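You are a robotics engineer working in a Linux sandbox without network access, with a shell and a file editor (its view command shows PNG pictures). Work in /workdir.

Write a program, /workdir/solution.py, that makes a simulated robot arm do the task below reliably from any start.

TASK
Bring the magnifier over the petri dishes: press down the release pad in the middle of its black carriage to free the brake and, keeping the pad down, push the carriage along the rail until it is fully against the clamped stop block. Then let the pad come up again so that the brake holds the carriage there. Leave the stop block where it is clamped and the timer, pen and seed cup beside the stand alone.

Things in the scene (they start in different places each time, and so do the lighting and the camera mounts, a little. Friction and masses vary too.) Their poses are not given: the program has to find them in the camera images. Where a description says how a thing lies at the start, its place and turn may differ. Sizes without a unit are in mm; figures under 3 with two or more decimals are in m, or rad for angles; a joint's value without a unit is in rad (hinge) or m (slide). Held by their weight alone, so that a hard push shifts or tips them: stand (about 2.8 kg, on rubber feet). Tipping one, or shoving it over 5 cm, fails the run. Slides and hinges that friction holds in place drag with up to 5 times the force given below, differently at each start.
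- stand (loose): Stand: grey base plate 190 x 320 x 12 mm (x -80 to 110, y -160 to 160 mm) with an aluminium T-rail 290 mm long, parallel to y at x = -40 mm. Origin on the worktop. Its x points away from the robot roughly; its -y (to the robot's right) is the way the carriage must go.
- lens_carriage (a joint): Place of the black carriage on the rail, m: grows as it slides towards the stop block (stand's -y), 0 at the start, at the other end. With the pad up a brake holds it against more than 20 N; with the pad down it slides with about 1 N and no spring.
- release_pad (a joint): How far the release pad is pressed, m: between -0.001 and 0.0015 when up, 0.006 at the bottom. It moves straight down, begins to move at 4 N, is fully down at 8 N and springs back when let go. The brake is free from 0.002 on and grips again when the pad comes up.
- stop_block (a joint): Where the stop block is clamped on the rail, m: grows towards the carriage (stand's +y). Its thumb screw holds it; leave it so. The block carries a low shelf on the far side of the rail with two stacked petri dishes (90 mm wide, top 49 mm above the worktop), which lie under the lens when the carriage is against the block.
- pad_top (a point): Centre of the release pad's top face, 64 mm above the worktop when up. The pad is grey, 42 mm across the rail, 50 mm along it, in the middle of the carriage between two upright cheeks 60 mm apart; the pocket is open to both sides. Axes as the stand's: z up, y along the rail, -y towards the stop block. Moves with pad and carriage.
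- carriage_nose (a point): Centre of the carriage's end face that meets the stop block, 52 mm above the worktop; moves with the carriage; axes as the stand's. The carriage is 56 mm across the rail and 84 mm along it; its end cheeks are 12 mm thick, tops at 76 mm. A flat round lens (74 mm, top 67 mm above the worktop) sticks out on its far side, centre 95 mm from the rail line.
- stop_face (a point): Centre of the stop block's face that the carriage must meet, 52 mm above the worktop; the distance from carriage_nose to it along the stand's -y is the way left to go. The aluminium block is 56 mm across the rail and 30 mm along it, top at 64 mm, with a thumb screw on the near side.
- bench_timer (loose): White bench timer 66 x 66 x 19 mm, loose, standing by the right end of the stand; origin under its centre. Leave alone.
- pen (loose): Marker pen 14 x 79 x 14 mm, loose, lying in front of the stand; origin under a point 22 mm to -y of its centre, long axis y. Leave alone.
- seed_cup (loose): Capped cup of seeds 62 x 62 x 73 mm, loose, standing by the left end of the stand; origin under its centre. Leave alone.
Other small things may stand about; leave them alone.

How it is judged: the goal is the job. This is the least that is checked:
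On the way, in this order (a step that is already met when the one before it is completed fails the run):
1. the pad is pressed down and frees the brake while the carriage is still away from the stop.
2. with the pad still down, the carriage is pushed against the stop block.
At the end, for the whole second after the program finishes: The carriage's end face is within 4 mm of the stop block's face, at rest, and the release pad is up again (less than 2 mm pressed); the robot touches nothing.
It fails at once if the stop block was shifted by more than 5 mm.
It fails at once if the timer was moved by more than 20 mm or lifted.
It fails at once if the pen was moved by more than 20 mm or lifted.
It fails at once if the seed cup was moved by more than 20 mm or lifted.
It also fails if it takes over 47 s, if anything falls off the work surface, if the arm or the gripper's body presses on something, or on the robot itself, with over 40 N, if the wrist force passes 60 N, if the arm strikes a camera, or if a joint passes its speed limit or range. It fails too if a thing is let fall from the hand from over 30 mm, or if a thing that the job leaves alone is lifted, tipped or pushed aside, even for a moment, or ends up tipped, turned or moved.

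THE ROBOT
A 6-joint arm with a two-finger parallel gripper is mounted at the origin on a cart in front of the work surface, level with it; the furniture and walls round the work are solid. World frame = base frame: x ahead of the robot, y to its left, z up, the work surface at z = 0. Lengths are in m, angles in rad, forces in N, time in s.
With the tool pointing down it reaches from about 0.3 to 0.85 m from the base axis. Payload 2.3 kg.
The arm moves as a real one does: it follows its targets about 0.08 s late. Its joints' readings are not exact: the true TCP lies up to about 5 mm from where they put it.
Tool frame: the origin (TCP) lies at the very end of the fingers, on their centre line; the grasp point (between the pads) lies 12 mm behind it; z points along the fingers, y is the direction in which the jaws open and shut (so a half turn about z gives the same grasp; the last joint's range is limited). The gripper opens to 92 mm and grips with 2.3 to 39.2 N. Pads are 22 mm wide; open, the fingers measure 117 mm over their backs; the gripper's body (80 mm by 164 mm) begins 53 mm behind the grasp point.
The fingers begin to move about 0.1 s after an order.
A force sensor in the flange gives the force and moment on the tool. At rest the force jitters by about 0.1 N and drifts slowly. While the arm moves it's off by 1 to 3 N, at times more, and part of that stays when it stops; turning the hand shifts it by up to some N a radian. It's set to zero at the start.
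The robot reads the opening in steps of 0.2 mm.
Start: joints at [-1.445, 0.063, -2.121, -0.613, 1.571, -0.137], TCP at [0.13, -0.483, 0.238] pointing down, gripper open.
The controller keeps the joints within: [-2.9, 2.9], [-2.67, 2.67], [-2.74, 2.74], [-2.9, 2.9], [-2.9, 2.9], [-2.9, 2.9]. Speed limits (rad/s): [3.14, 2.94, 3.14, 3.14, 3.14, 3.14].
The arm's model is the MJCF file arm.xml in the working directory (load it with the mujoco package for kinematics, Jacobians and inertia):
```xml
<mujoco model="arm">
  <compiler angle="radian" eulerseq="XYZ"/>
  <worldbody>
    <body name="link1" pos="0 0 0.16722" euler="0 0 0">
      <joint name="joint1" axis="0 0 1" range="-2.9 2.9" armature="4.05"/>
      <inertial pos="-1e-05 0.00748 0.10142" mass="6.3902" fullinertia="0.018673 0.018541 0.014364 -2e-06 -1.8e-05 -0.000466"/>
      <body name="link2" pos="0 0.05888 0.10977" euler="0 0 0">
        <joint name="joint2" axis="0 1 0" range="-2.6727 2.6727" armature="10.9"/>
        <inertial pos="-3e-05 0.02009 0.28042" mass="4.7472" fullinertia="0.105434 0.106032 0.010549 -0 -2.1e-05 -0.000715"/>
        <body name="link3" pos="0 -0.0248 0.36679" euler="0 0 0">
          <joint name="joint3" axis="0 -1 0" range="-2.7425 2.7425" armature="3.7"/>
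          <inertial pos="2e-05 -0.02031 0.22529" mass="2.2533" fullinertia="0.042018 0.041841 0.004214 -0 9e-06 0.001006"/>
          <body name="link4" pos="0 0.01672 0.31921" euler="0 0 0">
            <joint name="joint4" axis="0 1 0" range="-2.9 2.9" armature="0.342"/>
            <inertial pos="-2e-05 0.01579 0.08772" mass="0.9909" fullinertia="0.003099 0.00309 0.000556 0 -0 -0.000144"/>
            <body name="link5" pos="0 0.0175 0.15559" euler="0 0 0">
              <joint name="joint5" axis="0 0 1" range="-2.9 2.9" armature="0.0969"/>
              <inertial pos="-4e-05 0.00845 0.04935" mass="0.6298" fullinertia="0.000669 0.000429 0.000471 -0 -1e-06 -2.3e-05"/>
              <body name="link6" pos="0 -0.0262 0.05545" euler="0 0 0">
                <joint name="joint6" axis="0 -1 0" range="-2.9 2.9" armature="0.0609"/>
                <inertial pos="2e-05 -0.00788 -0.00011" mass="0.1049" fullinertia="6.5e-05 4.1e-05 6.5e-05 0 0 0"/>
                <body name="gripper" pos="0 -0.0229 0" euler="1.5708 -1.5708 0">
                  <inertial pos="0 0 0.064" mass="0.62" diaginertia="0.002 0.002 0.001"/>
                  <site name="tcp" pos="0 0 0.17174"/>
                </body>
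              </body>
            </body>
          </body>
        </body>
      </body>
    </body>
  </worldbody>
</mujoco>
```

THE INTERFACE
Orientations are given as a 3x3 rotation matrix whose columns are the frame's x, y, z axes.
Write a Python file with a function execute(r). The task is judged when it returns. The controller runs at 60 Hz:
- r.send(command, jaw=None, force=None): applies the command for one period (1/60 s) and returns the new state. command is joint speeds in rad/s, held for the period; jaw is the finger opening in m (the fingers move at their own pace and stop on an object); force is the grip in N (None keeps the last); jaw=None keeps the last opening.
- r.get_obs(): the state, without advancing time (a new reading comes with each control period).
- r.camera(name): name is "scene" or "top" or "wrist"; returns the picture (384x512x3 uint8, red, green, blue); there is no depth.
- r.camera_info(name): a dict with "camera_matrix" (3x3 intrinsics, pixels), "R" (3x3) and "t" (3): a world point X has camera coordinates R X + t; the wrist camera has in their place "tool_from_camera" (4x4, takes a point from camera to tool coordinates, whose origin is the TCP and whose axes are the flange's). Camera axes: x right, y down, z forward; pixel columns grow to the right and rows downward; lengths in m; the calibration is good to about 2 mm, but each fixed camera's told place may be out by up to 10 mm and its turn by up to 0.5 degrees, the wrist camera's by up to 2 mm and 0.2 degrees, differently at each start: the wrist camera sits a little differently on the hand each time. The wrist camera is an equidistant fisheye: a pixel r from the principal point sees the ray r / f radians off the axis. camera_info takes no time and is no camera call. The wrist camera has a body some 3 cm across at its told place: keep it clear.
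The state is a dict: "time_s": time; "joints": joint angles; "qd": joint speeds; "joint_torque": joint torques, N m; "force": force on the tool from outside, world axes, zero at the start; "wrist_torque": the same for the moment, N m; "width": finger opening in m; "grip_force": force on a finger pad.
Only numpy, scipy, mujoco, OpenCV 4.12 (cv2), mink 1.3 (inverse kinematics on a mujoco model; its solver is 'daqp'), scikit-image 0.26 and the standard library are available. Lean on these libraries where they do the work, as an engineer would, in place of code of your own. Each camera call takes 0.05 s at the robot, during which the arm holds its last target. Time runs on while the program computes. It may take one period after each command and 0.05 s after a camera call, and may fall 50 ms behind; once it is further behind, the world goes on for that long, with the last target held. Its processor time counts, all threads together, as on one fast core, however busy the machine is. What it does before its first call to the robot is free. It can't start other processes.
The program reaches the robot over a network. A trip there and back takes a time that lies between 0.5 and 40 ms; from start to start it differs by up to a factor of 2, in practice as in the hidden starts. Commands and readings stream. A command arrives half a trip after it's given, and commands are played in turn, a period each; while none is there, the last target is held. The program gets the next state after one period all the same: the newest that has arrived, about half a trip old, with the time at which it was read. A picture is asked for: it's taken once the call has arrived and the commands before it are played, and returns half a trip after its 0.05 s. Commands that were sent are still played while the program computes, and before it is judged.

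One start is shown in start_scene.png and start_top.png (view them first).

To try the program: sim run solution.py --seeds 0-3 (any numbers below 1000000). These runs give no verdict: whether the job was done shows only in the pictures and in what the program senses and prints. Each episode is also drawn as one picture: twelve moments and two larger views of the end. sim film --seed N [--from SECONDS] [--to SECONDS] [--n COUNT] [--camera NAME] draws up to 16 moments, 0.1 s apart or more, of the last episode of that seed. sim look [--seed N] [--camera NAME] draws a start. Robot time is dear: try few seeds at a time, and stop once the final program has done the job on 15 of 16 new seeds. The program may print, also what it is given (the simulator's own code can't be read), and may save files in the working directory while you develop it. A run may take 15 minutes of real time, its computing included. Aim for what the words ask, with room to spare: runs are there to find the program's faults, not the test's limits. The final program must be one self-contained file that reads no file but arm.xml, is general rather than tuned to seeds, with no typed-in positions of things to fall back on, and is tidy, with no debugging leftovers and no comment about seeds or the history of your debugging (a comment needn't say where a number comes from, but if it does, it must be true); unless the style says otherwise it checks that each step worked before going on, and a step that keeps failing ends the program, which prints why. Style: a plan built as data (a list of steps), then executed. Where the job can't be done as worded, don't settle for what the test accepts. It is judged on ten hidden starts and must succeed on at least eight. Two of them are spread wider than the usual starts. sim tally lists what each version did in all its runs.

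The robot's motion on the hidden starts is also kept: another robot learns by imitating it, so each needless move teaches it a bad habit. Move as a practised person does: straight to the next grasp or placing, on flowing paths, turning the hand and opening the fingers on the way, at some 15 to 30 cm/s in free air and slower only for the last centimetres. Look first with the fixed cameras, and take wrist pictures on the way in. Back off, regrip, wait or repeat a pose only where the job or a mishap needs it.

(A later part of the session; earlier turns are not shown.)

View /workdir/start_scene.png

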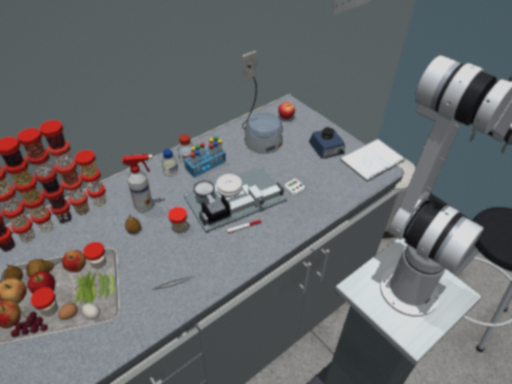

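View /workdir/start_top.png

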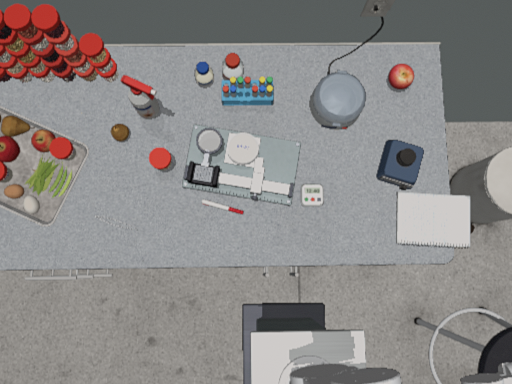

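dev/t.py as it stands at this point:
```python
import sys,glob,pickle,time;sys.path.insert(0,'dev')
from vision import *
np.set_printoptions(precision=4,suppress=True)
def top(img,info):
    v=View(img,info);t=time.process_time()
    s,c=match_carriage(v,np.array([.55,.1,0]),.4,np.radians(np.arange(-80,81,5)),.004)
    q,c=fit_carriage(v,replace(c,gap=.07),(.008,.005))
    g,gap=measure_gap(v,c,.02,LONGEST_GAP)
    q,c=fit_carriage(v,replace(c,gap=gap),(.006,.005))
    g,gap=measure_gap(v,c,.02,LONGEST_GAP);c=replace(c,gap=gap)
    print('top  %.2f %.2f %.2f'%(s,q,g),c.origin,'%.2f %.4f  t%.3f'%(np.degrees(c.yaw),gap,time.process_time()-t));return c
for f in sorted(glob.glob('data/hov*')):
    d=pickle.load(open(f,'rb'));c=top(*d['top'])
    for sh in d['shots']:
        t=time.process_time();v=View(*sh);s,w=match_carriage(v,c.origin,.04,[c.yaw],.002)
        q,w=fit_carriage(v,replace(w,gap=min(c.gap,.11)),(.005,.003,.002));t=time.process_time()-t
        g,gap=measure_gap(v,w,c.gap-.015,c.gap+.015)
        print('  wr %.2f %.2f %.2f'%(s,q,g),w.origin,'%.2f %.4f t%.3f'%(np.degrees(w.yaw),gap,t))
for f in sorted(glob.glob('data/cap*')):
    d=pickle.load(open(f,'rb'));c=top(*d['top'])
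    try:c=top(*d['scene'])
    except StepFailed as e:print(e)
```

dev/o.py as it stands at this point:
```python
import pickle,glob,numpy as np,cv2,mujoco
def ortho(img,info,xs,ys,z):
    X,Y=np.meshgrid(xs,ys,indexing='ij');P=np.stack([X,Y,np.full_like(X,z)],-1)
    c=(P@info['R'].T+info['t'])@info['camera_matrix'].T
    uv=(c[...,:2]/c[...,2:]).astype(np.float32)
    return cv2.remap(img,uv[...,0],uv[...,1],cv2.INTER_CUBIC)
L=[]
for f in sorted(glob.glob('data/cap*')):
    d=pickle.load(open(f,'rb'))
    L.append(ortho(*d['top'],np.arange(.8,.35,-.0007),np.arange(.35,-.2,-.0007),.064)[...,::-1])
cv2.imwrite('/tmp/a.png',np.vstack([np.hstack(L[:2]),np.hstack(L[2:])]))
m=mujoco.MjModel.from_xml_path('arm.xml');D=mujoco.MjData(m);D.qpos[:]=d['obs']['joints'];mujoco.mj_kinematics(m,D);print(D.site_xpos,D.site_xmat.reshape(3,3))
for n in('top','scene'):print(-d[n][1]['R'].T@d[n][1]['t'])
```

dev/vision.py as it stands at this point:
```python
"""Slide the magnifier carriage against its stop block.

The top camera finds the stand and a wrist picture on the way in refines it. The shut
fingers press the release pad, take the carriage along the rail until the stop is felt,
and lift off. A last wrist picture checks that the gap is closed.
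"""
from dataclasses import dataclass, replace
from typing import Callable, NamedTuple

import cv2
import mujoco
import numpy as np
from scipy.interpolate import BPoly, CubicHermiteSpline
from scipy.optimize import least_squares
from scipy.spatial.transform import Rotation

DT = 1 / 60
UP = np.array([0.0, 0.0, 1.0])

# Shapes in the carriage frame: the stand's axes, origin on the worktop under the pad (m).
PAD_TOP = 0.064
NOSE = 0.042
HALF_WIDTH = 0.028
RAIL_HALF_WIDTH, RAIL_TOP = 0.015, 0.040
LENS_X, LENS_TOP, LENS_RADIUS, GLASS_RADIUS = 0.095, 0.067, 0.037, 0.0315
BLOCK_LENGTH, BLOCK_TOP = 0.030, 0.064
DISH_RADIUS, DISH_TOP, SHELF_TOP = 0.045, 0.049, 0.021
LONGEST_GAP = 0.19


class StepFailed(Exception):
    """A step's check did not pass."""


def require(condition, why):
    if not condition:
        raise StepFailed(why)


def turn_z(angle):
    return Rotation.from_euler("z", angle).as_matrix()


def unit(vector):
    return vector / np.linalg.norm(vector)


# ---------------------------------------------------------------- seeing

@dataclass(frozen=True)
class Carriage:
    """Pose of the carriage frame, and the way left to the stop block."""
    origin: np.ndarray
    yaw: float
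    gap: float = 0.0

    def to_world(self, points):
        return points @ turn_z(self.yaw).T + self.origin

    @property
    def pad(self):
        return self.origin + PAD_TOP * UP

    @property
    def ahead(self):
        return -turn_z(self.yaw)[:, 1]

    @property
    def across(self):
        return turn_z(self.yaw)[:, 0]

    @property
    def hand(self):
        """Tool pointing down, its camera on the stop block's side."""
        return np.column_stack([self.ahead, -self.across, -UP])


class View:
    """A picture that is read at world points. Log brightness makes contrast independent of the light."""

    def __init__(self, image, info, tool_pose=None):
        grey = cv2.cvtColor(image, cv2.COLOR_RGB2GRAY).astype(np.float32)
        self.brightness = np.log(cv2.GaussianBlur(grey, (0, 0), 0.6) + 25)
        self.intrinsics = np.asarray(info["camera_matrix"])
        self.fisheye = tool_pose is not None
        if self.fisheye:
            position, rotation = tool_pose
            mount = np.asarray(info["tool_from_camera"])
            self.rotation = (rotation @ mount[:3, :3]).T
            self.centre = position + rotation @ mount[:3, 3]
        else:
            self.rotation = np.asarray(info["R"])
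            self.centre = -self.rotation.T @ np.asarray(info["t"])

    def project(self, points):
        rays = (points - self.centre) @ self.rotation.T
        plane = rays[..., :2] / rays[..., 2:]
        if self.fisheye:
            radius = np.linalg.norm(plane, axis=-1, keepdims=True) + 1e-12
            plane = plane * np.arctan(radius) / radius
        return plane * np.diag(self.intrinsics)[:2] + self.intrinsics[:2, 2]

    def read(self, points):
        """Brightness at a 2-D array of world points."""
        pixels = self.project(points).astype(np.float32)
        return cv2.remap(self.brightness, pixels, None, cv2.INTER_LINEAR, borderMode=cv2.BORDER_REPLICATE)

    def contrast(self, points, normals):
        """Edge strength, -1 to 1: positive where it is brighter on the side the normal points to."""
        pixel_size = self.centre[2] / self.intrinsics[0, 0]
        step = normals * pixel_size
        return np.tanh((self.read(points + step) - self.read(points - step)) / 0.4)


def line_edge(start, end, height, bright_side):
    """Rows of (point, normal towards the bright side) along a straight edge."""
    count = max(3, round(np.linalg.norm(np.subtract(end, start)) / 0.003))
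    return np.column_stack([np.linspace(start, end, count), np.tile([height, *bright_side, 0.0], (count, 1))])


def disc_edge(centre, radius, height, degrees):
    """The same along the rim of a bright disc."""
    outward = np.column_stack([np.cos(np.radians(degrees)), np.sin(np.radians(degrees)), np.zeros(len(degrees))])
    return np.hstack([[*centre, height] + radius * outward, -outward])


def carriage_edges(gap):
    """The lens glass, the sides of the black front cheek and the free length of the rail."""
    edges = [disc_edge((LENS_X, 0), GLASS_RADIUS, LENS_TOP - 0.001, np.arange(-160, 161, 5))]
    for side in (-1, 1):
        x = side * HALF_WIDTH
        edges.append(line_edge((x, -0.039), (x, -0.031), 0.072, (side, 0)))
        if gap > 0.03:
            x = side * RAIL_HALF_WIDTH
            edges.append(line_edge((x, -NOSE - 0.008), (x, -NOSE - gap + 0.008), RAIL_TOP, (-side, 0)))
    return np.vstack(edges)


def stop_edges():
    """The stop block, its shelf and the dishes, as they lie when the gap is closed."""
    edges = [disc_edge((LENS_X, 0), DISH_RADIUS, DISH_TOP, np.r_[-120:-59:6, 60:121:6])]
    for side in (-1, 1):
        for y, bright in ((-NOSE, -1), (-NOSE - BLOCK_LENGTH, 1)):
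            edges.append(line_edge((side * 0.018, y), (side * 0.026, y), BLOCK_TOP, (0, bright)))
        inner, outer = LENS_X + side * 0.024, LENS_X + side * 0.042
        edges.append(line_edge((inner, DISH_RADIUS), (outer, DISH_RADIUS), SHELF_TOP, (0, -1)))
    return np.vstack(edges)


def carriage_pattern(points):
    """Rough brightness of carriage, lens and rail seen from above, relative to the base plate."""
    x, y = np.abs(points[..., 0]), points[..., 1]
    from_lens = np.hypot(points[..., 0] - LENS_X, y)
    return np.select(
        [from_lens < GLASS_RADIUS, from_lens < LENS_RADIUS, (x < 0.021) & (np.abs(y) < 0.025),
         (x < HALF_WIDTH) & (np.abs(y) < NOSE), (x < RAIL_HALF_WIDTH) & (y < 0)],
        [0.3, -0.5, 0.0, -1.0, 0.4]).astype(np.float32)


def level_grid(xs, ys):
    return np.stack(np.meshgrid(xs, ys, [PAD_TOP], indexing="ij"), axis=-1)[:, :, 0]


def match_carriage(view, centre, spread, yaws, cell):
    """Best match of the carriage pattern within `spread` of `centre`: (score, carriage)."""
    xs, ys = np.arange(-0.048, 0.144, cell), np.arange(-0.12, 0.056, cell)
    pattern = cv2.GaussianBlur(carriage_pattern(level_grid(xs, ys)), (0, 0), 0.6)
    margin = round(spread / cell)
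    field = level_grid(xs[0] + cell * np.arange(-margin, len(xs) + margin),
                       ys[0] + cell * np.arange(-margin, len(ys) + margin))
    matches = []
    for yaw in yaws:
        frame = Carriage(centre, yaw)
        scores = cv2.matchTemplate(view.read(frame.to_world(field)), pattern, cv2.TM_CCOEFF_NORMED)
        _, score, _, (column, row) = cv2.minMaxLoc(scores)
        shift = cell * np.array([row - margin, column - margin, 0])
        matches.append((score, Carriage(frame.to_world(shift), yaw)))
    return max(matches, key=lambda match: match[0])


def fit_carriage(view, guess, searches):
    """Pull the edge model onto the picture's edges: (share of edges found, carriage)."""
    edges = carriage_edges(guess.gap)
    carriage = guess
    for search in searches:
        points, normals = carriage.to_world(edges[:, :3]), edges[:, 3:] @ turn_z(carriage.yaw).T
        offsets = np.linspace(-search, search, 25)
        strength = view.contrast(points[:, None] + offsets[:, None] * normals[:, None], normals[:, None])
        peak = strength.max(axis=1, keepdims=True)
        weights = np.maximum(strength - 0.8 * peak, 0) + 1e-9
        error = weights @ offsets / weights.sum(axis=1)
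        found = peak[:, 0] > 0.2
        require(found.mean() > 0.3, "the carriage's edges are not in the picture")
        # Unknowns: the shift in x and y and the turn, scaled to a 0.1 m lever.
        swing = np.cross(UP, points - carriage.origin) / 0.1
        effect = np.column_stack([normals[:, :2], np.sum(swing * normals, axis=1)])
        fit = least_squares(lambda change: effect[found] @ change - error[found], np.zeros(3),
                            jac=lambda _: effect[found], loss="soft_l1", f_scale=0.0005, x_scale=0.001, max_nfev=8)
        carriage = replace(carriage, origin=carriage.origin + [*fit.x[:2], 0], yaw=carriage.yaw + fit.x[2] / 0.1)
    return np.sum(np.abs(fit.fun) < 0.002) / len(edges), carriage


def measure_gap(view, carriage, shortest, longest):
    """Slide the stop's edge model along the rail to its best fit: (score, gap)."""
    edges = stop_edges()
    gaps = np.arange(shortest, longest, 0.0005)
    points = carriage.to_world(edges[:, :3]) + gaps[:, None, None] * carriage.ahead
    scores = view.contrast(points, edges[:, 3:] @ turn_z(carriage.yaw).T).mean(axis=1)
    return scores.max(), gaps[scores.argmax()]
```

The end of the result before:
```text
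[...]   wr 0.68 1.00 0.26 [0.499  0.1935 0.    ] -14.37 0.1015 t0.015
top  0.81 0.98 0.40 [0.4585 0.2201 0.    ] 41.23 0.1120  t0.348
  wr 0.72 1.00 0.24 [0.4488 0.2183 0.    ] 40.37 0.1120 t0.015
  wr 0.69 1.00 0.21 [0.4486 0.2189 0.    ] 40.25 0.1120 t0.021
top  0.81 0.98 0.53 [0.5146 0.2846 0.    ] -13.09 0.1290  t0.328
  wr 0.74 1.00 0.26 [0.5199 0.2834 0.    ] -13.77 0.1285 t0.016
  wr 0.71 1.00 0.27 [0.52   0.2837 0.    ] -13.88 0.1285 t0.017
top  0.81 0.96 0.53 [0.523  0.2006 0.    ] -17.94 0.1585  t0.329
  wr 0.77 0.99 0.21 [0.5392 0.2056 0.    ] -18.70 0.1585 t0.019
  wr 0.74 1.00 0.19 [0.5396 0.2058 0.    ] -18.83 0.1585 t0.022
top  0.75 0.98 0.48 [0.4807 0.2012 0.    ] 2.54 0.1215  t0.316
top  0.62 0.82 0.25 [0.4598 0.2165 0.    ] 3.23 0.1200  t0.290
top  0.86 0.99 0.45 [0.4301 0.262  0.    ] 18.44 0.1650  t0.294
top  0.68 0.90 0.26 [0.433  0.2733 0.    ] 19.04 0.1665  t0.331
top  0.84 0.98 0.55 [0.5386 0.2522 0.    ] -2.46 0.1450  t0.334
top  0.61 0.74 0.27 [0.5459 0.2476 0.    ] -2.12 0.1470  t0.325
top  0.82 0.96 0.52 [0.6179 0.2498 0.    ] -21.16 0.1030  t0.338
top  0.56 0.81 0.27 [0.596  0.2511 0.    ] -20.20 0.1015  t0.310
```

```bash
cd /workdir; cat > dev/ov.py <<'E'
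import sys,glob,pickle,time;sys.path.insert(0,'dev')
from vision import *
def overlay(img,v,c,size=640):
    E=stop_edges()[:,:3]-[0,c.gap,0];P=c.to_world(np.vstack([carriage_edges(c.gap)[:,:3],E]))
    uv=v.project(P);lo=uv.min(0);hi=uv.max(0);m=(lo+hi)/2;k=size/((hi-lo).max()*1.25)
    M=np.array([[k,0,size/2-k*m[0]],[0,k,size/2-k*m[1]]])
    o=cv2.warpAffine(img[...,::-1].copy(),M,(size,size),flags=cv2.INTER_CUBIC)
    for p in uv:cv2.circle(o,tuple(np.round(M@[*p,1]).astype(int)),1,(0,0,255),-1)
    return o
if __name__=='__main__':
  from t import top
  L=[]
  for f in sorted(glob.glob('data/hov*'))[:3]:
    d=pickle.load(open(f,'rb'));c=top(*d['top']);sh=d['shots'][0]
    v=View(*sh);s,w=match_carriage(v,c.origin,.04,[c.yaw],.002)
    q,w=fit_carriage(v,replace(w,gap=min(c.gap,.11)),(.005,.003,.002));g,gap=measure_gap(v,w,c.gap-.015,c.gap+.015)
    L.append(np.vstack([overlay(d['top'][0],View(*d['top']),c),overlay(sh[0],v,replace(w,gap=gap))]))
  cv2.imwrite('/tmp/a.png',np.hstack(L))
E
python dev/ov.py >/dev/null
```

View /tmp/a.png

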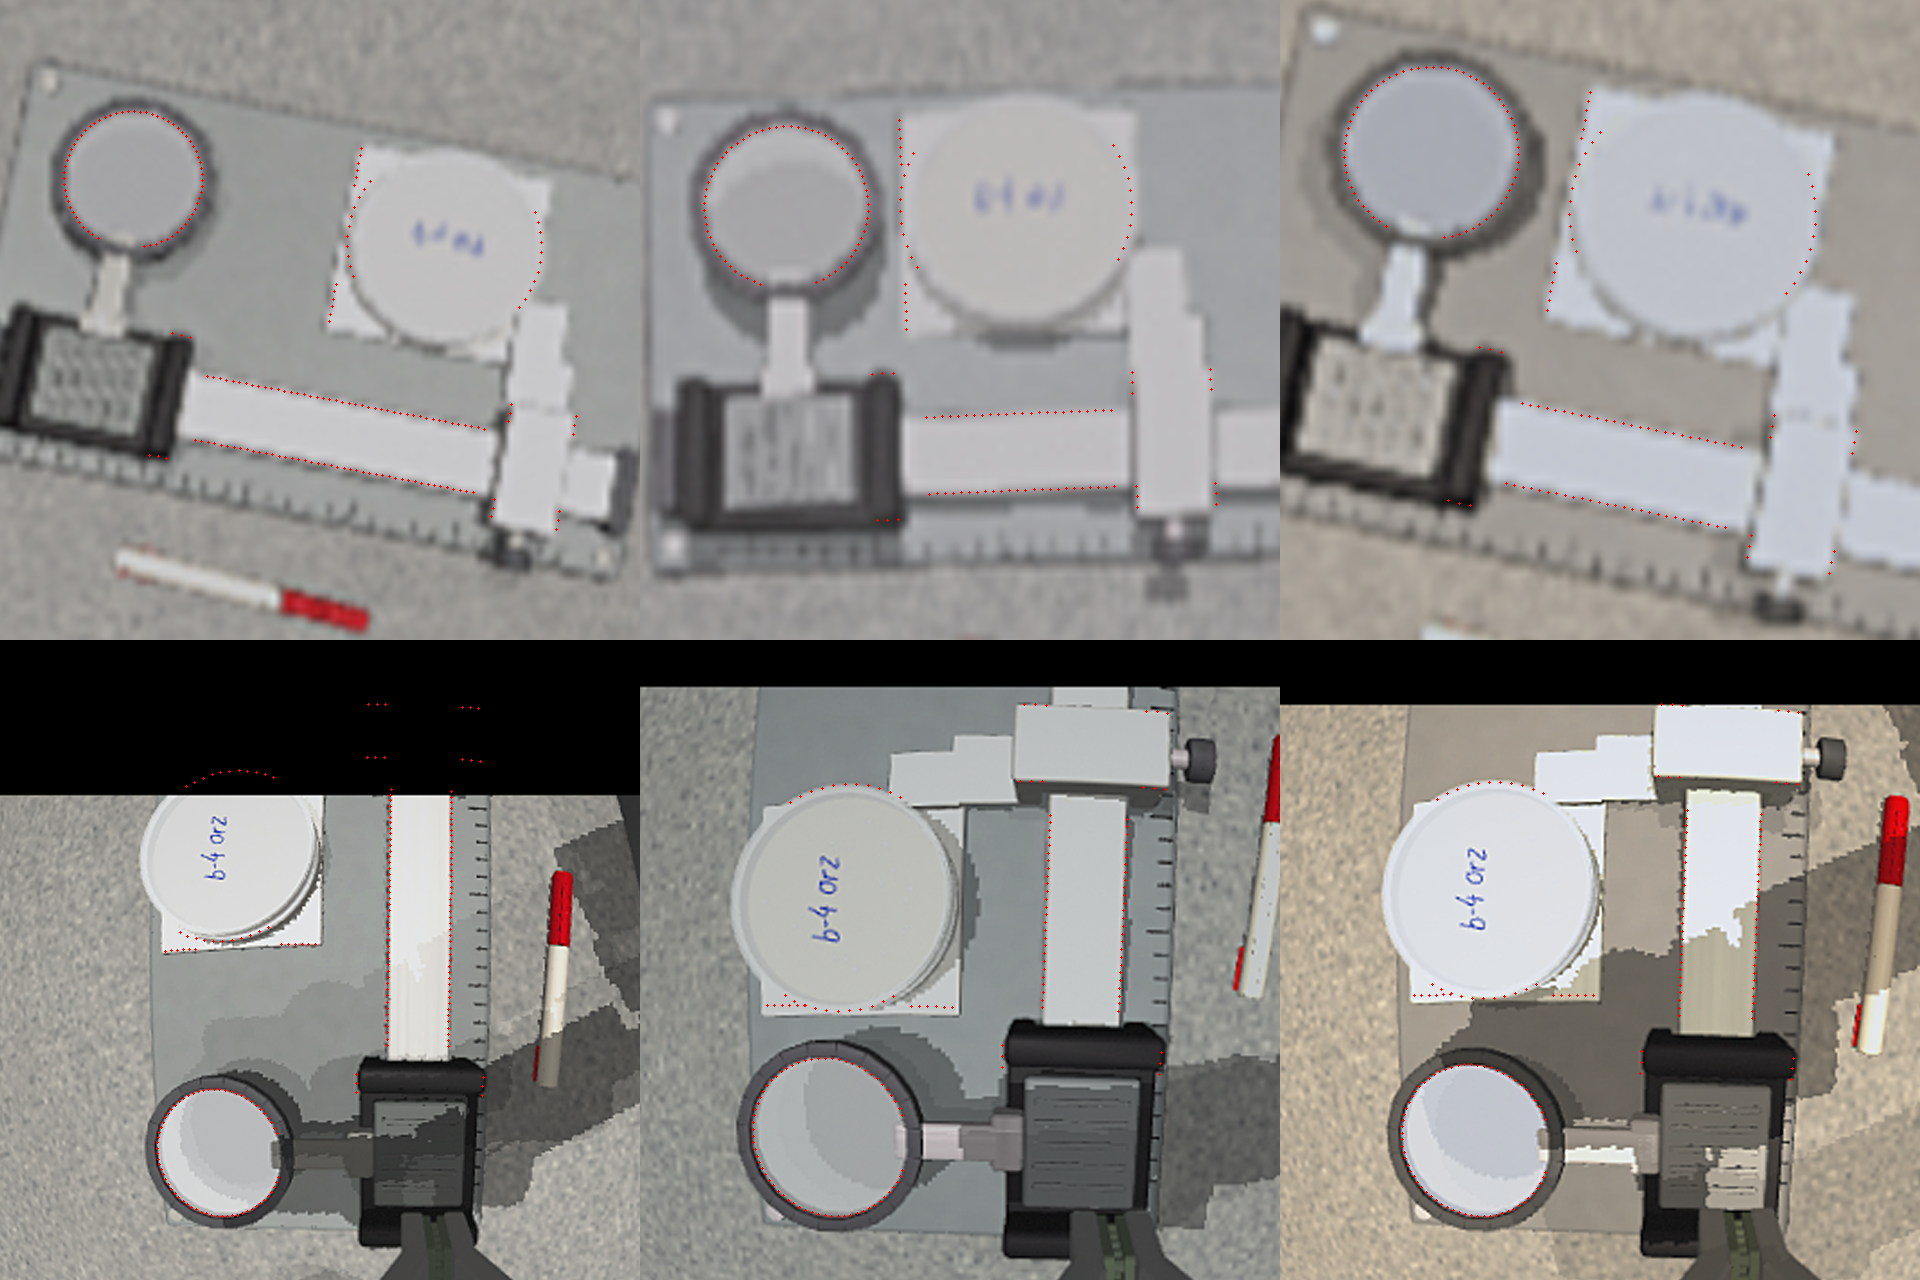

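```bash
cd /workdir; python - <<'E'
s=open('dev/vision.py').read()
a=s.index("def fit_carriage");b=s.index("def measure_gap")
s=s[:a]+'''def fit_carriage(view, guess, searches):
    """Pull the edge model onto the picture's edges: (share of edges found, carriage)."""
    edges = carriage_edges(guess.gap)
    on_lens = edges[:, 0] > 2 * HALF_WIDTH
    carriage = guess
    for search in searches:
        points, normals = carriage.to_world(edges[:, :3]), edges[:, 3:] @ turn_z(carriage.yaw).T
        offsets = np.linspace(-search, search, 25)
        strength = view.contrast(points[:, None] + offsets[:, None] * normals[:, None], normals[:, None])
        peak = strength.max(axis=1, keepdims=True)
        weights = np.maximum(strength - 0.7 * peak, 0) + 1e-9
        error = weights @ offsets / weights.sum(axis=1)
        found = peak[:, 0] > 0.15
        require(found.mean() > 0.3, "the carriage's edges are not in the picture")
        # Unknowns: shift in x and y, turn (on a 0.1 m lever), and the lens's reach from the
        # rail, left free so that an error of scale does not bend the rail's direction.
        swing = np.sum(np.cross(UP, points - carriage.origin) * normals, axis=1) / 0.1
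        effect = np.column_stack([normals[:, :2], swing, on_lens * edges[:, 3]])
        effect, error = np.vstack([effect[found], 0.2 * np.eye(4)]), np.r_[error[found], np.zeros(4)]
        fit = least_squares(lambda change: effect @ change - error, np.zeros(4), jac=lambda _: effect,
                            loss="soft_l1", f_scale=0.0005, x_scale=0.001, max_nfev=12)
        carriage = replace(carriage, origin=carriage.origin + [*fit.x[:2], 0], yaw=carriage.yaw + fit.x[2] / 0.1)
        edges[on_lens, 0] += fit.x[3]
    return np.sum(np.abs(fit.fun[:-4]) < 0.002) / len(edges), carriage


'''+s[b:]
open('dev/vision.py','w').write(s)
E
python dev/t.py; cat > dev/e.py <<'E'
import sys,glob,pickle,time;sys.path.insert(0,'dev')
from vision import *
G={'near':line_edge((.018,-NOSE),(.026,-NOSE),.064,(0,-1)),'far':line_edge((.018,-.072),(.026,-.072),.064,(0,1)),'far2':line_edge((-.018,-.072),(-.026,-.072),.064,(0,1)),
'shelf':line_edge((.052,.045),(.07,.045),.021,(0,-1)),'shelf2':line_edge((.12,.045),(.138,.045),.021,(0,-1)),'dishfar':disc_edge((.095,0),.045,.049,np.r_[-100:-59:4]),'brk':line_edge((.055,-.069),(.068,-.069),.02,(0,1)),'brk2':line_edge((.032,-.072),(.05,-.072),.03,(0,1))}
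for f in sorted(glob.glob('data/hov*')):
    d=pickle.load(open(f,'rb'));x,y,yaw=d['c']
    v=View(*d['top']);c=Carriage(np.array([x,y,0]),yaw,.08);c=fit_carriage(v,c,(.008,.005,.005))[1];g0=measure_gap(v,c,.02,.19)[1]
    for sh in [d['top']]+d['shots']:
        v=View(*sh);s,w=match_carriage(v,c.origin,.04,[c.yaw],.002)
        q,w=fit_carriage(v,replace(w,gap=min(g0,.11)),(.005,.003,.003))
        out=[]
        for k,e in G.items():
            gaps=g0+np.arange(-.008,.008,.0002)
            sc=v.contrast(w.to_world(e[:,:3])+gaps[:,None,None]*w.ahead,e[:,3:]@turn_z(w.yaw).T).mean(1)
            out.append('%s %6.1f(%.2f)'%(k,1e3*gaps[sc.argmax()],sc.max()))
        print(' '.join(out))
    print()
E
python dev/e.py
```

```text
top  0.84 0.99 0.36 [0.4942 0.21   0.    ] -11.71 0.1470  t0.372
  wr 0.75 1.00 0.26 [0.4939 0.2124 0.    ] -12.23 0.1470 t0.016
  wr 0.70 1.00 0.26 [0.4941 0.2125 0.    ] -12.32 0.1470 t0.016
top  0.77 0.98 0.23 [0.5237 0.2616 0.    ] 4.94 0.0870  t0.329
  wr 0.74 1.00 0.33 [0.5278 0.2714 0.    ] 2.57 0.0915 t0.018
  wr 0.71 1.00 0.24 [0.5277 0.2717 0.    ] 2.51 0.0920 t0.016
top  0.84 0.98 0.36 [0.4935 0.1849 0.    ] -13.03 0.0975  t0.328
  wr 0.71 1.00 0.38 [0.4974 0.1925 0.    ] -13.64 0.0995 t0.015
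  wr 0.68 1.00 0.26 [0.4976 0.1927 0.    ] -13.69 0.1000 t0.016
top  0.81 0.98 0.40 [0.4585 0.2206 0.    ] 41.05 0.1120  t0.329
  wr 0.71 1.00 0.25 [0.4486 0.2171 0.    ] 40.89 0.1125 t0.016
  wr 0.68 1.00 0.23 [0.4484 0.2173 0.    ] 40.90 0.1120 t0.017
top  0.81 0.98 0.53 [0.5149 0.2848 0.    ] -13.20 0.1290  t0.309
  wr 0.74 1.00 0.26 [0.5193 0.2831 0.    ] -13.49 0.1285 t0.017
  wr 0.71 1.00 0.27 [0.5192 0.2832 0.    ] -13.49 0.1285 t0.017
top  0.81 0.95 0.53 [0.5234 0.2007 0.    ] -18.07 0.1585  t0.337
  wr 0.76 0.99 0.22 [0.5385 0.2053 0.    ] -18.39 0.1585 t0.016
  wr 0.73 0.99 0.20 [0.5386 0.2053 0.    ] -18.36 0.1585 t0.017
top  0.75 0.98 0.47 [0.48   0.2006 0.    ] 2.89 0.1210  t0.256
top  0.62 0.86 0.25 [0.46   0.2168 0.    ] 3.08 0.1200  t0.270
top  0.86 0.99 0.45 [0.4303 0.2622 0.    ] 18.35 0.1650  t0.347
top  0.68 0.91 0.26 [0.4334 0.2738 0.    ] 18.80 0.1670  t0.312
top  0.84 0.97 0.54 [0.5392 0.2526 0.    ] -2.70 0.1455  t0.310
top  0.61 0.79 0.27 [0.5463 0.2479 0.    ] -2.32 0.1465  t0.311
top  0.82 0.98 0.52 [0.6174 0.2496 0.    ] -20.97 0.1025  t0.327
top  0.56 0.87 0.27 [0.5967 0.2518 0.    ] -20.66 0.1025  t0.331
near  146.6(0.72) far  145.2(0.38) far2  145.2(0.48) shelf  146.2(0.49) shelf2  146.0(0.43) dishfar  148.8(0.31) brk  142.8(0.38) brk2  145.4(0.38)
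near  147.8(0.00) far  140.0(0.00) far2  145.0(0.00) shelf  146.8(0.75) shelf2  146.6(0.78) dishfar  140.0(0.01) brk  141.0(0.00) brk2  153.6(0.01)
near  138.0(0.00) far  148.0(0.00) far2  153.0(0.01) shelf  146.8(0.78) shelf2  146.8(0.77) dishfar  153.8(0.01) brk  138.6(-0.01) brk2  138.2(0.01)

near   87.2(0.34) far   85.2(0.27) far2   84.4(0.51) shelf   86.4(0.26) shelf2   90.4(0.39) dishfar   92.2(0.23) brk   83.8(0.28) brk2   85.0(0.35)
near   91.6(0.95) far   90.8(0.65) far2   90.8(0.84) shelf   88.8(0.67) shelf2   88.8(0.67) dishfar   92.8(0.50) brk   88.6(0.45) brk2   89.4(0.60)
near   92.0(0.95) far   79.0(0.00) far2   79.0(0.00) shelf   89.4(0.69) shelf2   88.8(0.68) dishfar   93.4(0.46) brk   89.2(0.44) brk2   89.8(0.61)

near   98.3(0.67) far   96.7(0.38) far2   97.1(0.39) shelf   97.3(0.44) shelf2   97.3(0.47) dishfar   99.9(0.33) brk   93.9(0.38) brk2   97.3(0.41)
near  100.5(0.95) far   98.9(0.12) far2   99.9(0.63) shelf   98.1(0.83) shelf2   98.1(0.72) dishfar  101.9(0.56) brk   97.5(0.50) brk2   98.3(0.62)
near  100.9(0.94) far   96.5(0.00) far2   92.5(0.00) shelf   98.9(0.87) shelf2   98.5(0.72) dishfar  102.5(0.55) brk   98.5(0.47) brk2   90.3(0.02)

near  111.8(0.76) far  111.6(0.41) far2  111.8(0.61) shelf  110.8(0.37) shelf2  111.4(0.44) dishfar  114.6(0.34) brk  109.0(0.37) brk2  111.2(0.39)
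near  114.4(0.90) far  118.8(0.00) far2  111.0(0.00) shelf  112.0(0.81) shelf2  112.0(0.77) dishfar  115.8(0.54) brk  111.8(0.52) brk2  109.0(0.00)
near  104.0(0.01) far  113.2(0.00) far2  116.8(0.00) shelf  112.0(0.80) shelf2  111.8(0.78) dishfar  116.4(0.52) brk  119.2(0.00) brk2  110.6(0.00)

near  129.0(0.81) far  128.4(0.59) far2  128.4(0.48) shelf  127.0(0.64) shelf2  128.0(0.55) dishfar  132.4(0.54) brk  125.4(0.50) brk2  128.4(0.57)
near  134.4(-0.00) far  121.8(0.01) far2  122.4(0.00) shelf  128.4(0.91) shelf2  128.2(0.83) dishfar  132.0(0.18) brk  130.4(0.00) brk2  136.8(0.01)
near  121.2(0.00) far  121.2(0.01) far2  132.0(0.01) shelf  128.4(0.91) shelf2  128.4(0.83) dishfar  133.2(0.00) brk  132.6(0.00) brk2  132.2(0.00)

near  158.4(0.54) far  157.8(0.68) far2  159.0(0.79) shelf  157.4(0.53) shelf2  157.2(0.52) dishfar  161.2(0.83) brk  157.0(0.69) brk2  159.2(0.72)
near  150.4(0.00) far  164.8(0.00) far2  153.0(-0.01) shelf  158.6(0.69) shelf2  158.6(0.67) dishfar  163.2(0.00) brk  164.8(0.00) brk2  151.0(0.01)
near  159.6(-0.00) far  153.2(0.00) far2  155.2(0.00) shelf  158.6(0.66) shelf2  158.6(0.65) dishfar  165.8(0.00) brk  165.2(0.06) brk2  163.0(0.00)
```

```bash
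cd /workdir; python - <<'E'
s=open('dev/vision.py').read()
a=s.index("def stop_edges");b=s.index("def carriage_pattern")
s=s[:a]+'''def stop_edges():
    """The stop block, its shelf and the dishes, as they lie when the gap is closed."""
    edges = [disc_edge((LENS_X, 0), DISH_RADIUS, DISH_TOP, np.arange(-100, -59, 6))]
    for side in (-1, 1):
        for y, bright in ((-NOSE, -1), (-NOSE - BLOCK_LENGTH, 1)):
            edges.append(line_edge((side * 0.017, y), (side * 0.026, y), BLOCK_TOP, (0, bright)))
        inner, outer = LENS_X + side * 0.024, LENS_X + side * 0.043
        edges.append(line_edge((inner, SHELF_HALF_WIDTH), (outer, SHELF_HALF_WIDTH), SHELF_TOP, (0, -1)))
    return np.vstack(edges)


'''+s[b:]
s=s.replace("DISH_RADIUS, DISH_TOP, SHELF_TOP = 0.045, 0.049, 0.021","DISH_RADIUS, DISH_TOP = 0.046, 0.049\nSHELF_HALF_WIDTH, SHELF_TOP = 0.047, 0.021")
open('dev/vision.py','w').write(s)
s=s.replace("LONGEST_GAP = 0.19\n",'''LONGEST_GAP = 0.19

# Motion (m, s) and forces (N).
FREE_SPEED, LOOK_SPEED, SLIDE_SPEED, TOUCH_SPEED, DOCK_SPEED = 0.28, 0.14, 0.10, 0.012, 0.010
ACCELERATION = 0.6
LOOK_HEIGHT = 0.10
PRESS_FORCE = 11.5
DOCK_FORCE = 4.0
GAP_TOLERANCE = 0.0025
''')
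s+='''
# ---------------------------------------------------------------- moving

class Arm:
    """Streams tool poses to the robot. `position`, `rotation` and `velocity` are the commanded ones."""

    def __init__(self, robot):
        self.robot = robot
        self.model = mujoco.MjModel.from_xml_path("arm.xml")
        self.data = mujoco.MjData(self.model)
        self.state = robot.get_obs()
        self.joints = np.array(self.state["joints"], dtype=float)
        self.position, self.rotation = self.tool_pose(self.joints)
        self.velocity = np.zeros(3)
        self.forces = [np.array(self.state["force"])]
        self.force_zero = np.zeros(3)

    def tool_pose(self, joints):
        self.data.qpos[:] = joints
        mujoco.mj_kinematics(self.model, self.data)
        site = self.data.site("tcp")
        return site.xpos.copy(), site.xmat.reshape(3, 3).copy()

    @property
    def measured_position(self):
        return self.tool_pose(self.state["joints"])[0]

    @property
    def force(self):
        return np.mean(self.forces[-3:], axis=0) - self.force_zero

    def zero_force(self):
        self.force_zero = np.mean(self.forces[-8:], axis=0)

    def send(self, position, rotation):
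        """One control period towards a nearby pose, the fingers shut."""
        joints, jacobian = self.joints.copy(), np.zeros((6, 6))
        for _ in range(2):
            at, turned = self.tool_pose(joints)
            mujoco.mj_comPos(self.model, self.data)
            mujoco.mj_jacSite(self.model, self.data, jacobian[:3], jacobian[3:], self.model.site("tcp").id)
            error = np.r_[position - at, Rotation.from_matrix(rotation @ turned.T).as_rotvec()]
            joints += np.linalg.solve(jacobian, error)
        speeds = (joints - self.joints) / DT
        require(np.abs(speeds).max() < 2.5 and np.all(np.abs(joints) < self.model.jnt_range[:, 1] - 0.02),
                "the pose is out of the arm's reach")
        self.state = self.robot.send(speeds, jaw=0.0, force=25.0)
        self.forces.append(np.array(self.state["force"]))
        self.velocity = (position - self.position) / DT
        self.joints, self.position, self.rotation = joints, position, rotation

    def drive(self, velocity):
        self.send(self.position + velocity * DT, self.rotation)

    def hold(self, seconds):
        for _ in range(round(seconds / DT)):
            self.drive(np.zeros(3))

    def glide(self, controls, rotation, top_speed, end_speed=0.0, force_limit=12.0):
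        """Follow a Bezier curve from the present pose and speed, turning the hand on the way."""
        curve = BPoly(np.array([self.position, *controls])[:, None], [0, 1])
        knots = np.linspace(0, 1, 200)
        lengths = np.r_[0, np.cumsum(np.linalg.norm(np.diff(curve(knots), axis=0), axis=1))]
        start, turn = self.rotation, Rotation.from_matrix(rotation @ self.rotation.T).as_rotvec()
        speed, done = np.linalg.norm(self.velocity), 0.0
        while done < lengths[-1]:
            braking = np.sqrt(end_speed ** 2 + 2 * ACCELERATION * max(lengths[-1] - done - speed * DT, 0))
            speed = max(min(speed + ACCELERATION * DT, top_speed, braking), ACCELERATION * DT)
            done += speed * DT
            share = min(done / lengths[-1], 1)
            self.send(curve(np.interp(done, lengths, knots)),
                      Rotation.from_rotvec(turn * share ** 2 * (3 - 2 * share)).as_matrix() @ start)
            require(np.linalg.norm(self.force) < force_limit, "the hand met something on its way")
        self.velocity = unit(controls[-1] - curve(0.99)) * end_speed

    def wrist_view(self):
        """A wrist picture, placed by the joint readings from before and after it."""
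        before = self.state
        image = self.robot.camera("wrist")
        self.state = after = self.robot.get_obs()
        joints = after["joints"]
        if after["time_s"] > before["time_s"]:
            track = CubicHermiteSpline(*([state[key] for state in (before, after)] for key in ("time_s", "joints", "qd")))
            joints = track(max(after["time_s"] - 0.05, before["time_s"]))
        return View(image, self.robot.camera_info("wrist"), self.tool_pose(joints))


# ---------------------------------------------------------------- steps

@dataclass
class Job:
    arm: Arm
    carriage: Carriage = None


def survey(job):
    """Find the carriage and the stop block with the top camera."""
    robot = job.arm.robot
    view = View(robot.camera("top"), robot.camera_info("top"))
    axis = view.rotation[2]
    middle = view.centre - axis * view.centre[2] / axis[2]
    score, carriage = match_carriage(view, middle, 0.4, np.radians(np.arange(-84, 85, 6)), 0.005)
    require(score > 0.5, "no carriage in the top picture")
    carriage = replace(carriage, gap=0.07)
    for searches in ((0.008, 0.005), (0.006, 0.005)):
        found, carriage = fit_carriage(view, carriage, searches)
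        score, gap = measure_gap(view, carriage, 0.01, LONGEST_GAP)
        carriage = replace(carriage, gap=gap)
    require(found > 0.6 and score > 0.12, "the rail and the stop block are not clear in the top picture")
    job.carriage = carriage


def reach(job):
    """Swing over to the carriage, arriving above it already on the way down."""
    arm, carriage = job.arm, job.carriage
    way = unit((carriage.pad - arm.position) * [1, 1, 0])
    look = carriage.pad + LOOK_HEIGHT * UP - 0.025 * way
    middle = (arm.position + look) / 2
    middle[:2] *= max(1, 0.48 / np.linalg.norm(middle[:2]))
    middle[2] = arm.position[2]
    arm.glide([middle, look - 0.09 * way + 0.08 * UP, look], carriage.hand, FREE_SPEED, LOOK_SPEED)


def look_closely(job):
    """Refine the carriage's pose and the gap with a wrist picture."""
    view, known = job.arm.wrist_view(), job.carriage
    score, carriage = match_carriage(view, known.origin, 0.04, [known.yaw], 0.002)
    require(score > 0.35, "no carriage in the wrist picture")
    found, carriage = fit_carriage(view, replace(carriage, gap=min(known.gap, 0.12)), (0.005, 0.003, 0.002))
    require(found > 0.6, "the carriage is not clear in the wrist picture")
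    gap = known.gap + (known.origin - carriage.origin) @ carriage.ahead * 0
    score, gap = measure_gap(view, carriage, max(gap - 0.015, -0.005), gap + 0.015)
    require(score > 0.12, "the stop block is not clear in the wrist picture")
    job.carriage = replace(carriage, gap=gap)


def descend(job):
    """Bring the fingertips down between the cheeks, to just above the pad."""
    arm, carriage = job.arm, job.carriage
    above = carriage.pad + 0.008 * UP
    arm.glide([arm.position + 0.2 * arm.velocity, above + 0.05 * UP, above + 0.03 * UP, above],
              carriage.hand, LOOK_SPEED, 0.03)


def press(job):
    """Press the pad to the bottom."""
    arm, carriage = job.arm, job.carriage
    arm.zero_force()
    while arm.force[2] < PRESS_FORCE - 1:
        arm.drive(-UP * 0.008)
        require(arm.position[2] > PAD_TOP - 0.025, "no pad under the fingers")
    arm.hold(0.6)


def slide(job):
    arm, carriage = job.arm, job.carriage
    start = arm.position
    speed = 0
    while True:
        left = carriage.gap - (arm.position - start) @ carriage.ahead
        speed = min(speed + 0.3 * DT, SLIDE_SPEED, np.sqrt(DOCK_SPEED ** 2 + 2 * 0.2 * max(left - 0.006, 0)))
        arm.drive(speed * carriage.ahead + UP * 0.001 * (arm.force[2] - PRESS_FORCE))
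        push = -arm.force @ carriage.ahead
        if push > 10 or left < -0.025:
            break
    arm.hold(0.5)
    job.carriage = replace(carriage, origin=carriage.origin + carriage.gap * carriage.ahead, gap=0.0)


def release(job):
    arm = job.arm
    for _ in range(50):
        arm.drive(0.015 * UP)
    arm.glide([arm.position + 0.06 * UP], arm.rotation, LOOK_SPEED)
    arm.hold(0.1)


def inspect(job):
    look_closely(job)
    require(job.carriage.gap < GAP_TOLERANCE, "the carriage is not against the stop block")


def execute(r):
    job = Job(Arm(r))
    for step in (survey, reach, look_closely, descend, press, slide, release, inspect):
        step(job)
'''
open('solution.py','w').write(s)
E
cat > dev/tail.py <<'E'

import pickle as _pk, traceback as _tb
_execute=execute
class _R:
    def __init__(s,r): s.r=r;s.log=[];s.pics=[];s.marks=[];s.job=None
    def __getattr__(s,k): return getattr(s.r,k)
    def send(s,*a,**k):
        o=s.r.send(*a,**k);A=s.job.arm if s.job else None
        s.log.append((o,A.position.copy(),A.force_zero.copy()));return o
    def camera(s,n):
        b=s.r.get_obs();i=s.r.camera(n);s.pics.append((n,i,s.r.camera_info(n),b,s.r.get_obs()));return i
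def _wrap(f):
    def g(job):
        R=job.arm.robot;R.job=job;t0=job.arm.state['time_s']
        try: f(job)
        finally:
            c=job.carriage;R.marks.append((f.__name__,t0,job.arm.state['time_s'],None if c is None else (c.origin,c.yaw,c.gap)))
            if c is not None and f.__name__ in('survey','look_closely','inspect'): print('%s t=%.2f'%(f.__name__,job.arm.state['time_s']),c.origin[:2].round(4),'yaw %.2f gap %.1f'%(np.degrees(c.yaw),c.gap*1e3))
    return g
if 'PLAN' in globals(): PLAN=[s._replace(action=_wrap(s.action)) for s in PLAN]
else:
    for _n in('survey','reach','look_closely','descend','press','slide','release','inspect'): globals()[_n]=_wrap(globals()[_n])
def execute(r):
    R=_R(r)
    try:_execute(R)
    except Exception: _tb.print_exc();print(_tb.format_exc())
    import glob
    k=len(glob.glob('/workdir/data/run_*'));nm='/workdir/data/run_%03d_%d.pkl'%(k,R.pics[0][1].sum());print(nm)
    _pk.dump(dict(log=R.log,pics=R.pics,marks=R.marks),open(nm,'wb'))
E
cat > dev/plot.py <<'E'
import sys,glob,pickle,numpy as np,cv2,mujoco
m=mujoco.MjModel.from_xml_path('arm.xml');D=mujoco.MjData(m)
def fk(q): D.qpos[:]=q;mujoco.mj_kinematics(m,D);return D.site_xpos[0].copy()
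def load(f):
    d=pickle.load(open(f,'rb'));o,yaw,gap=[x for x in d['marks'] if x[0]=='descend'][0][3]
    B=np.array([[np.sin(yaw),-np.cos(yaw),0],[np.cos(yaw),np.sin(yaw),0],[0,0,1]]);o=o+[0,0,.064]
    t=np.array([l[0]['time_s'] for l in d['log']])
    return d,t,np.array([B@(l[1]-o) for l in d['log']])*1e3,np.array([B@(fk(l[0]['joints'])-o) for l in d['log']])*1e3,np.array([B@(l[0]['force']-l[2]) for l in d['log']]),gap*1e3
def panel(t,ys,lo,hi,step,title,marks,W=640,H=300):
    im=np.full((H,W,3),255,np.uint8);X=lambda v:(30+(v-t[0])/(t[-1]-t[0])*(W-32));Y=lambda v:np.clip((hi-v)/(hi-lo)*H,-5,H+5)
    for v in np.arange(lo,hi,step):cv2.line(im,(30,int(Y(v))),(W,int(Y(v))),(150,)*3 if v==0 else (225,)*3);cv2.putText(im,'%g'%v,(0,int(Y(v))),0,.35,(0,0,0))
    for v in np.arange(np.ceil(t[0]),t[-1]):cv2.putText(im,'%g'%v,(int(X(v)),H-3),0,.4,(0,0,0))
    for k in marks:cv2.line(im,(int(X(k[1])),0),(int(X(k[1])),H),(200,200,120))
    for y,c in zip(ys,[(0,0,255),(0,160,0),(255,0,0),(0,0,0),(255,0,255)]):cv2.polylines(im,[np.c_[X(t),Y(y)].astype(np.int32)],False,c)
    cv2.putText(im,title,(35,12),0,.42,(0,0,0));return im
if __name__=='__main__':
  rows=[]
  for f in sorted(glob.glob('data/run_*'))[-int(sys.argv[1]):]:
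    d,t,C,P,F,gap=load(f);t0=[x for x in d['marks'] if x[0]=='descend'][0][1];k=t>t0
    v=np.r_[0,np.linalg.norm(np.diff(P,axis=0),axis=1)/np.maximum(np.diff(t),1e-3)]
    rows.append(np.hstack([panel(t[k],[-F[k,0],F[k,1],F[k,2]],-6,18,2,f[5:]+' push(r) side(g) down(b)',d['marks']),panel(t[k],[P[k,0]-gap,P[k,1],P[k,2],C[k,2],C[k,0]-gap],-16,16,2,'along-gap(r) side(g) z(b) zcmd(k) alongcmd(m)',d['marks']),panel(t,[v],0,350,50,'speed',d['marks'])]))
  cv2.imwrite('/tmp/a.png',np.vstack(rows))
E
cat solution.py dev/tail.py > dev/logged.py; sim run dev/logged.py --seeds 0-1; python dev/plot.py 2
```

View /tmp/a.png

```text
seed 0: ran (13.07 s, 0.12 s of it while the program computed)
  peaks (forces smoothed over 0.04 s; joint_speed as a share of its limit): {'wrist_N': 18.37, 'joint_speed': 0.31}
  printed:
    survey t=0.00 [0.6174 0.2496] yaw -20.96 gap 103.0
    look_closely t=3.65 [0.6161 0.2553] yaw -21.30 gap 105.5
    look_closely t=11.77 [0.5784 0.1581] yaw -21.84 gap 1.5
    inspect t=11.77 [0.5784 0.1581] yaw -21.84 gap 1.5
    /workdir/data/run_001_83326864.pkl
seed 1: ran (13.02 s, 0.06 s of it while the program computed)
  peaks (forces smoothed over 0.04 s; joint_speed as a share of its limit): {'wrist_N': 19.89, 'joint_speed': 0.27}
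  printed:
    survey t=0.00 [0.5392 0.2526] yaw -2.70 gap 146.0
    look_closely t=3.47 [0.5512 0.2436] yaw -2.98 gap 148.0
    look_closely t=11.72 [0.5432 0.0962] yaw -3.15 gap 1.0
    inspect t=11.72 [0.5432 0.0962] yaw -3.15 gap 1.0
    /workdir/data/run_000_82848301.pkl
seed 0 drawn, picture: /workdir/pics/film_12_0.png
seed 1 drawn, picture: /workdir/pics/film_12_1.png
2 run
```

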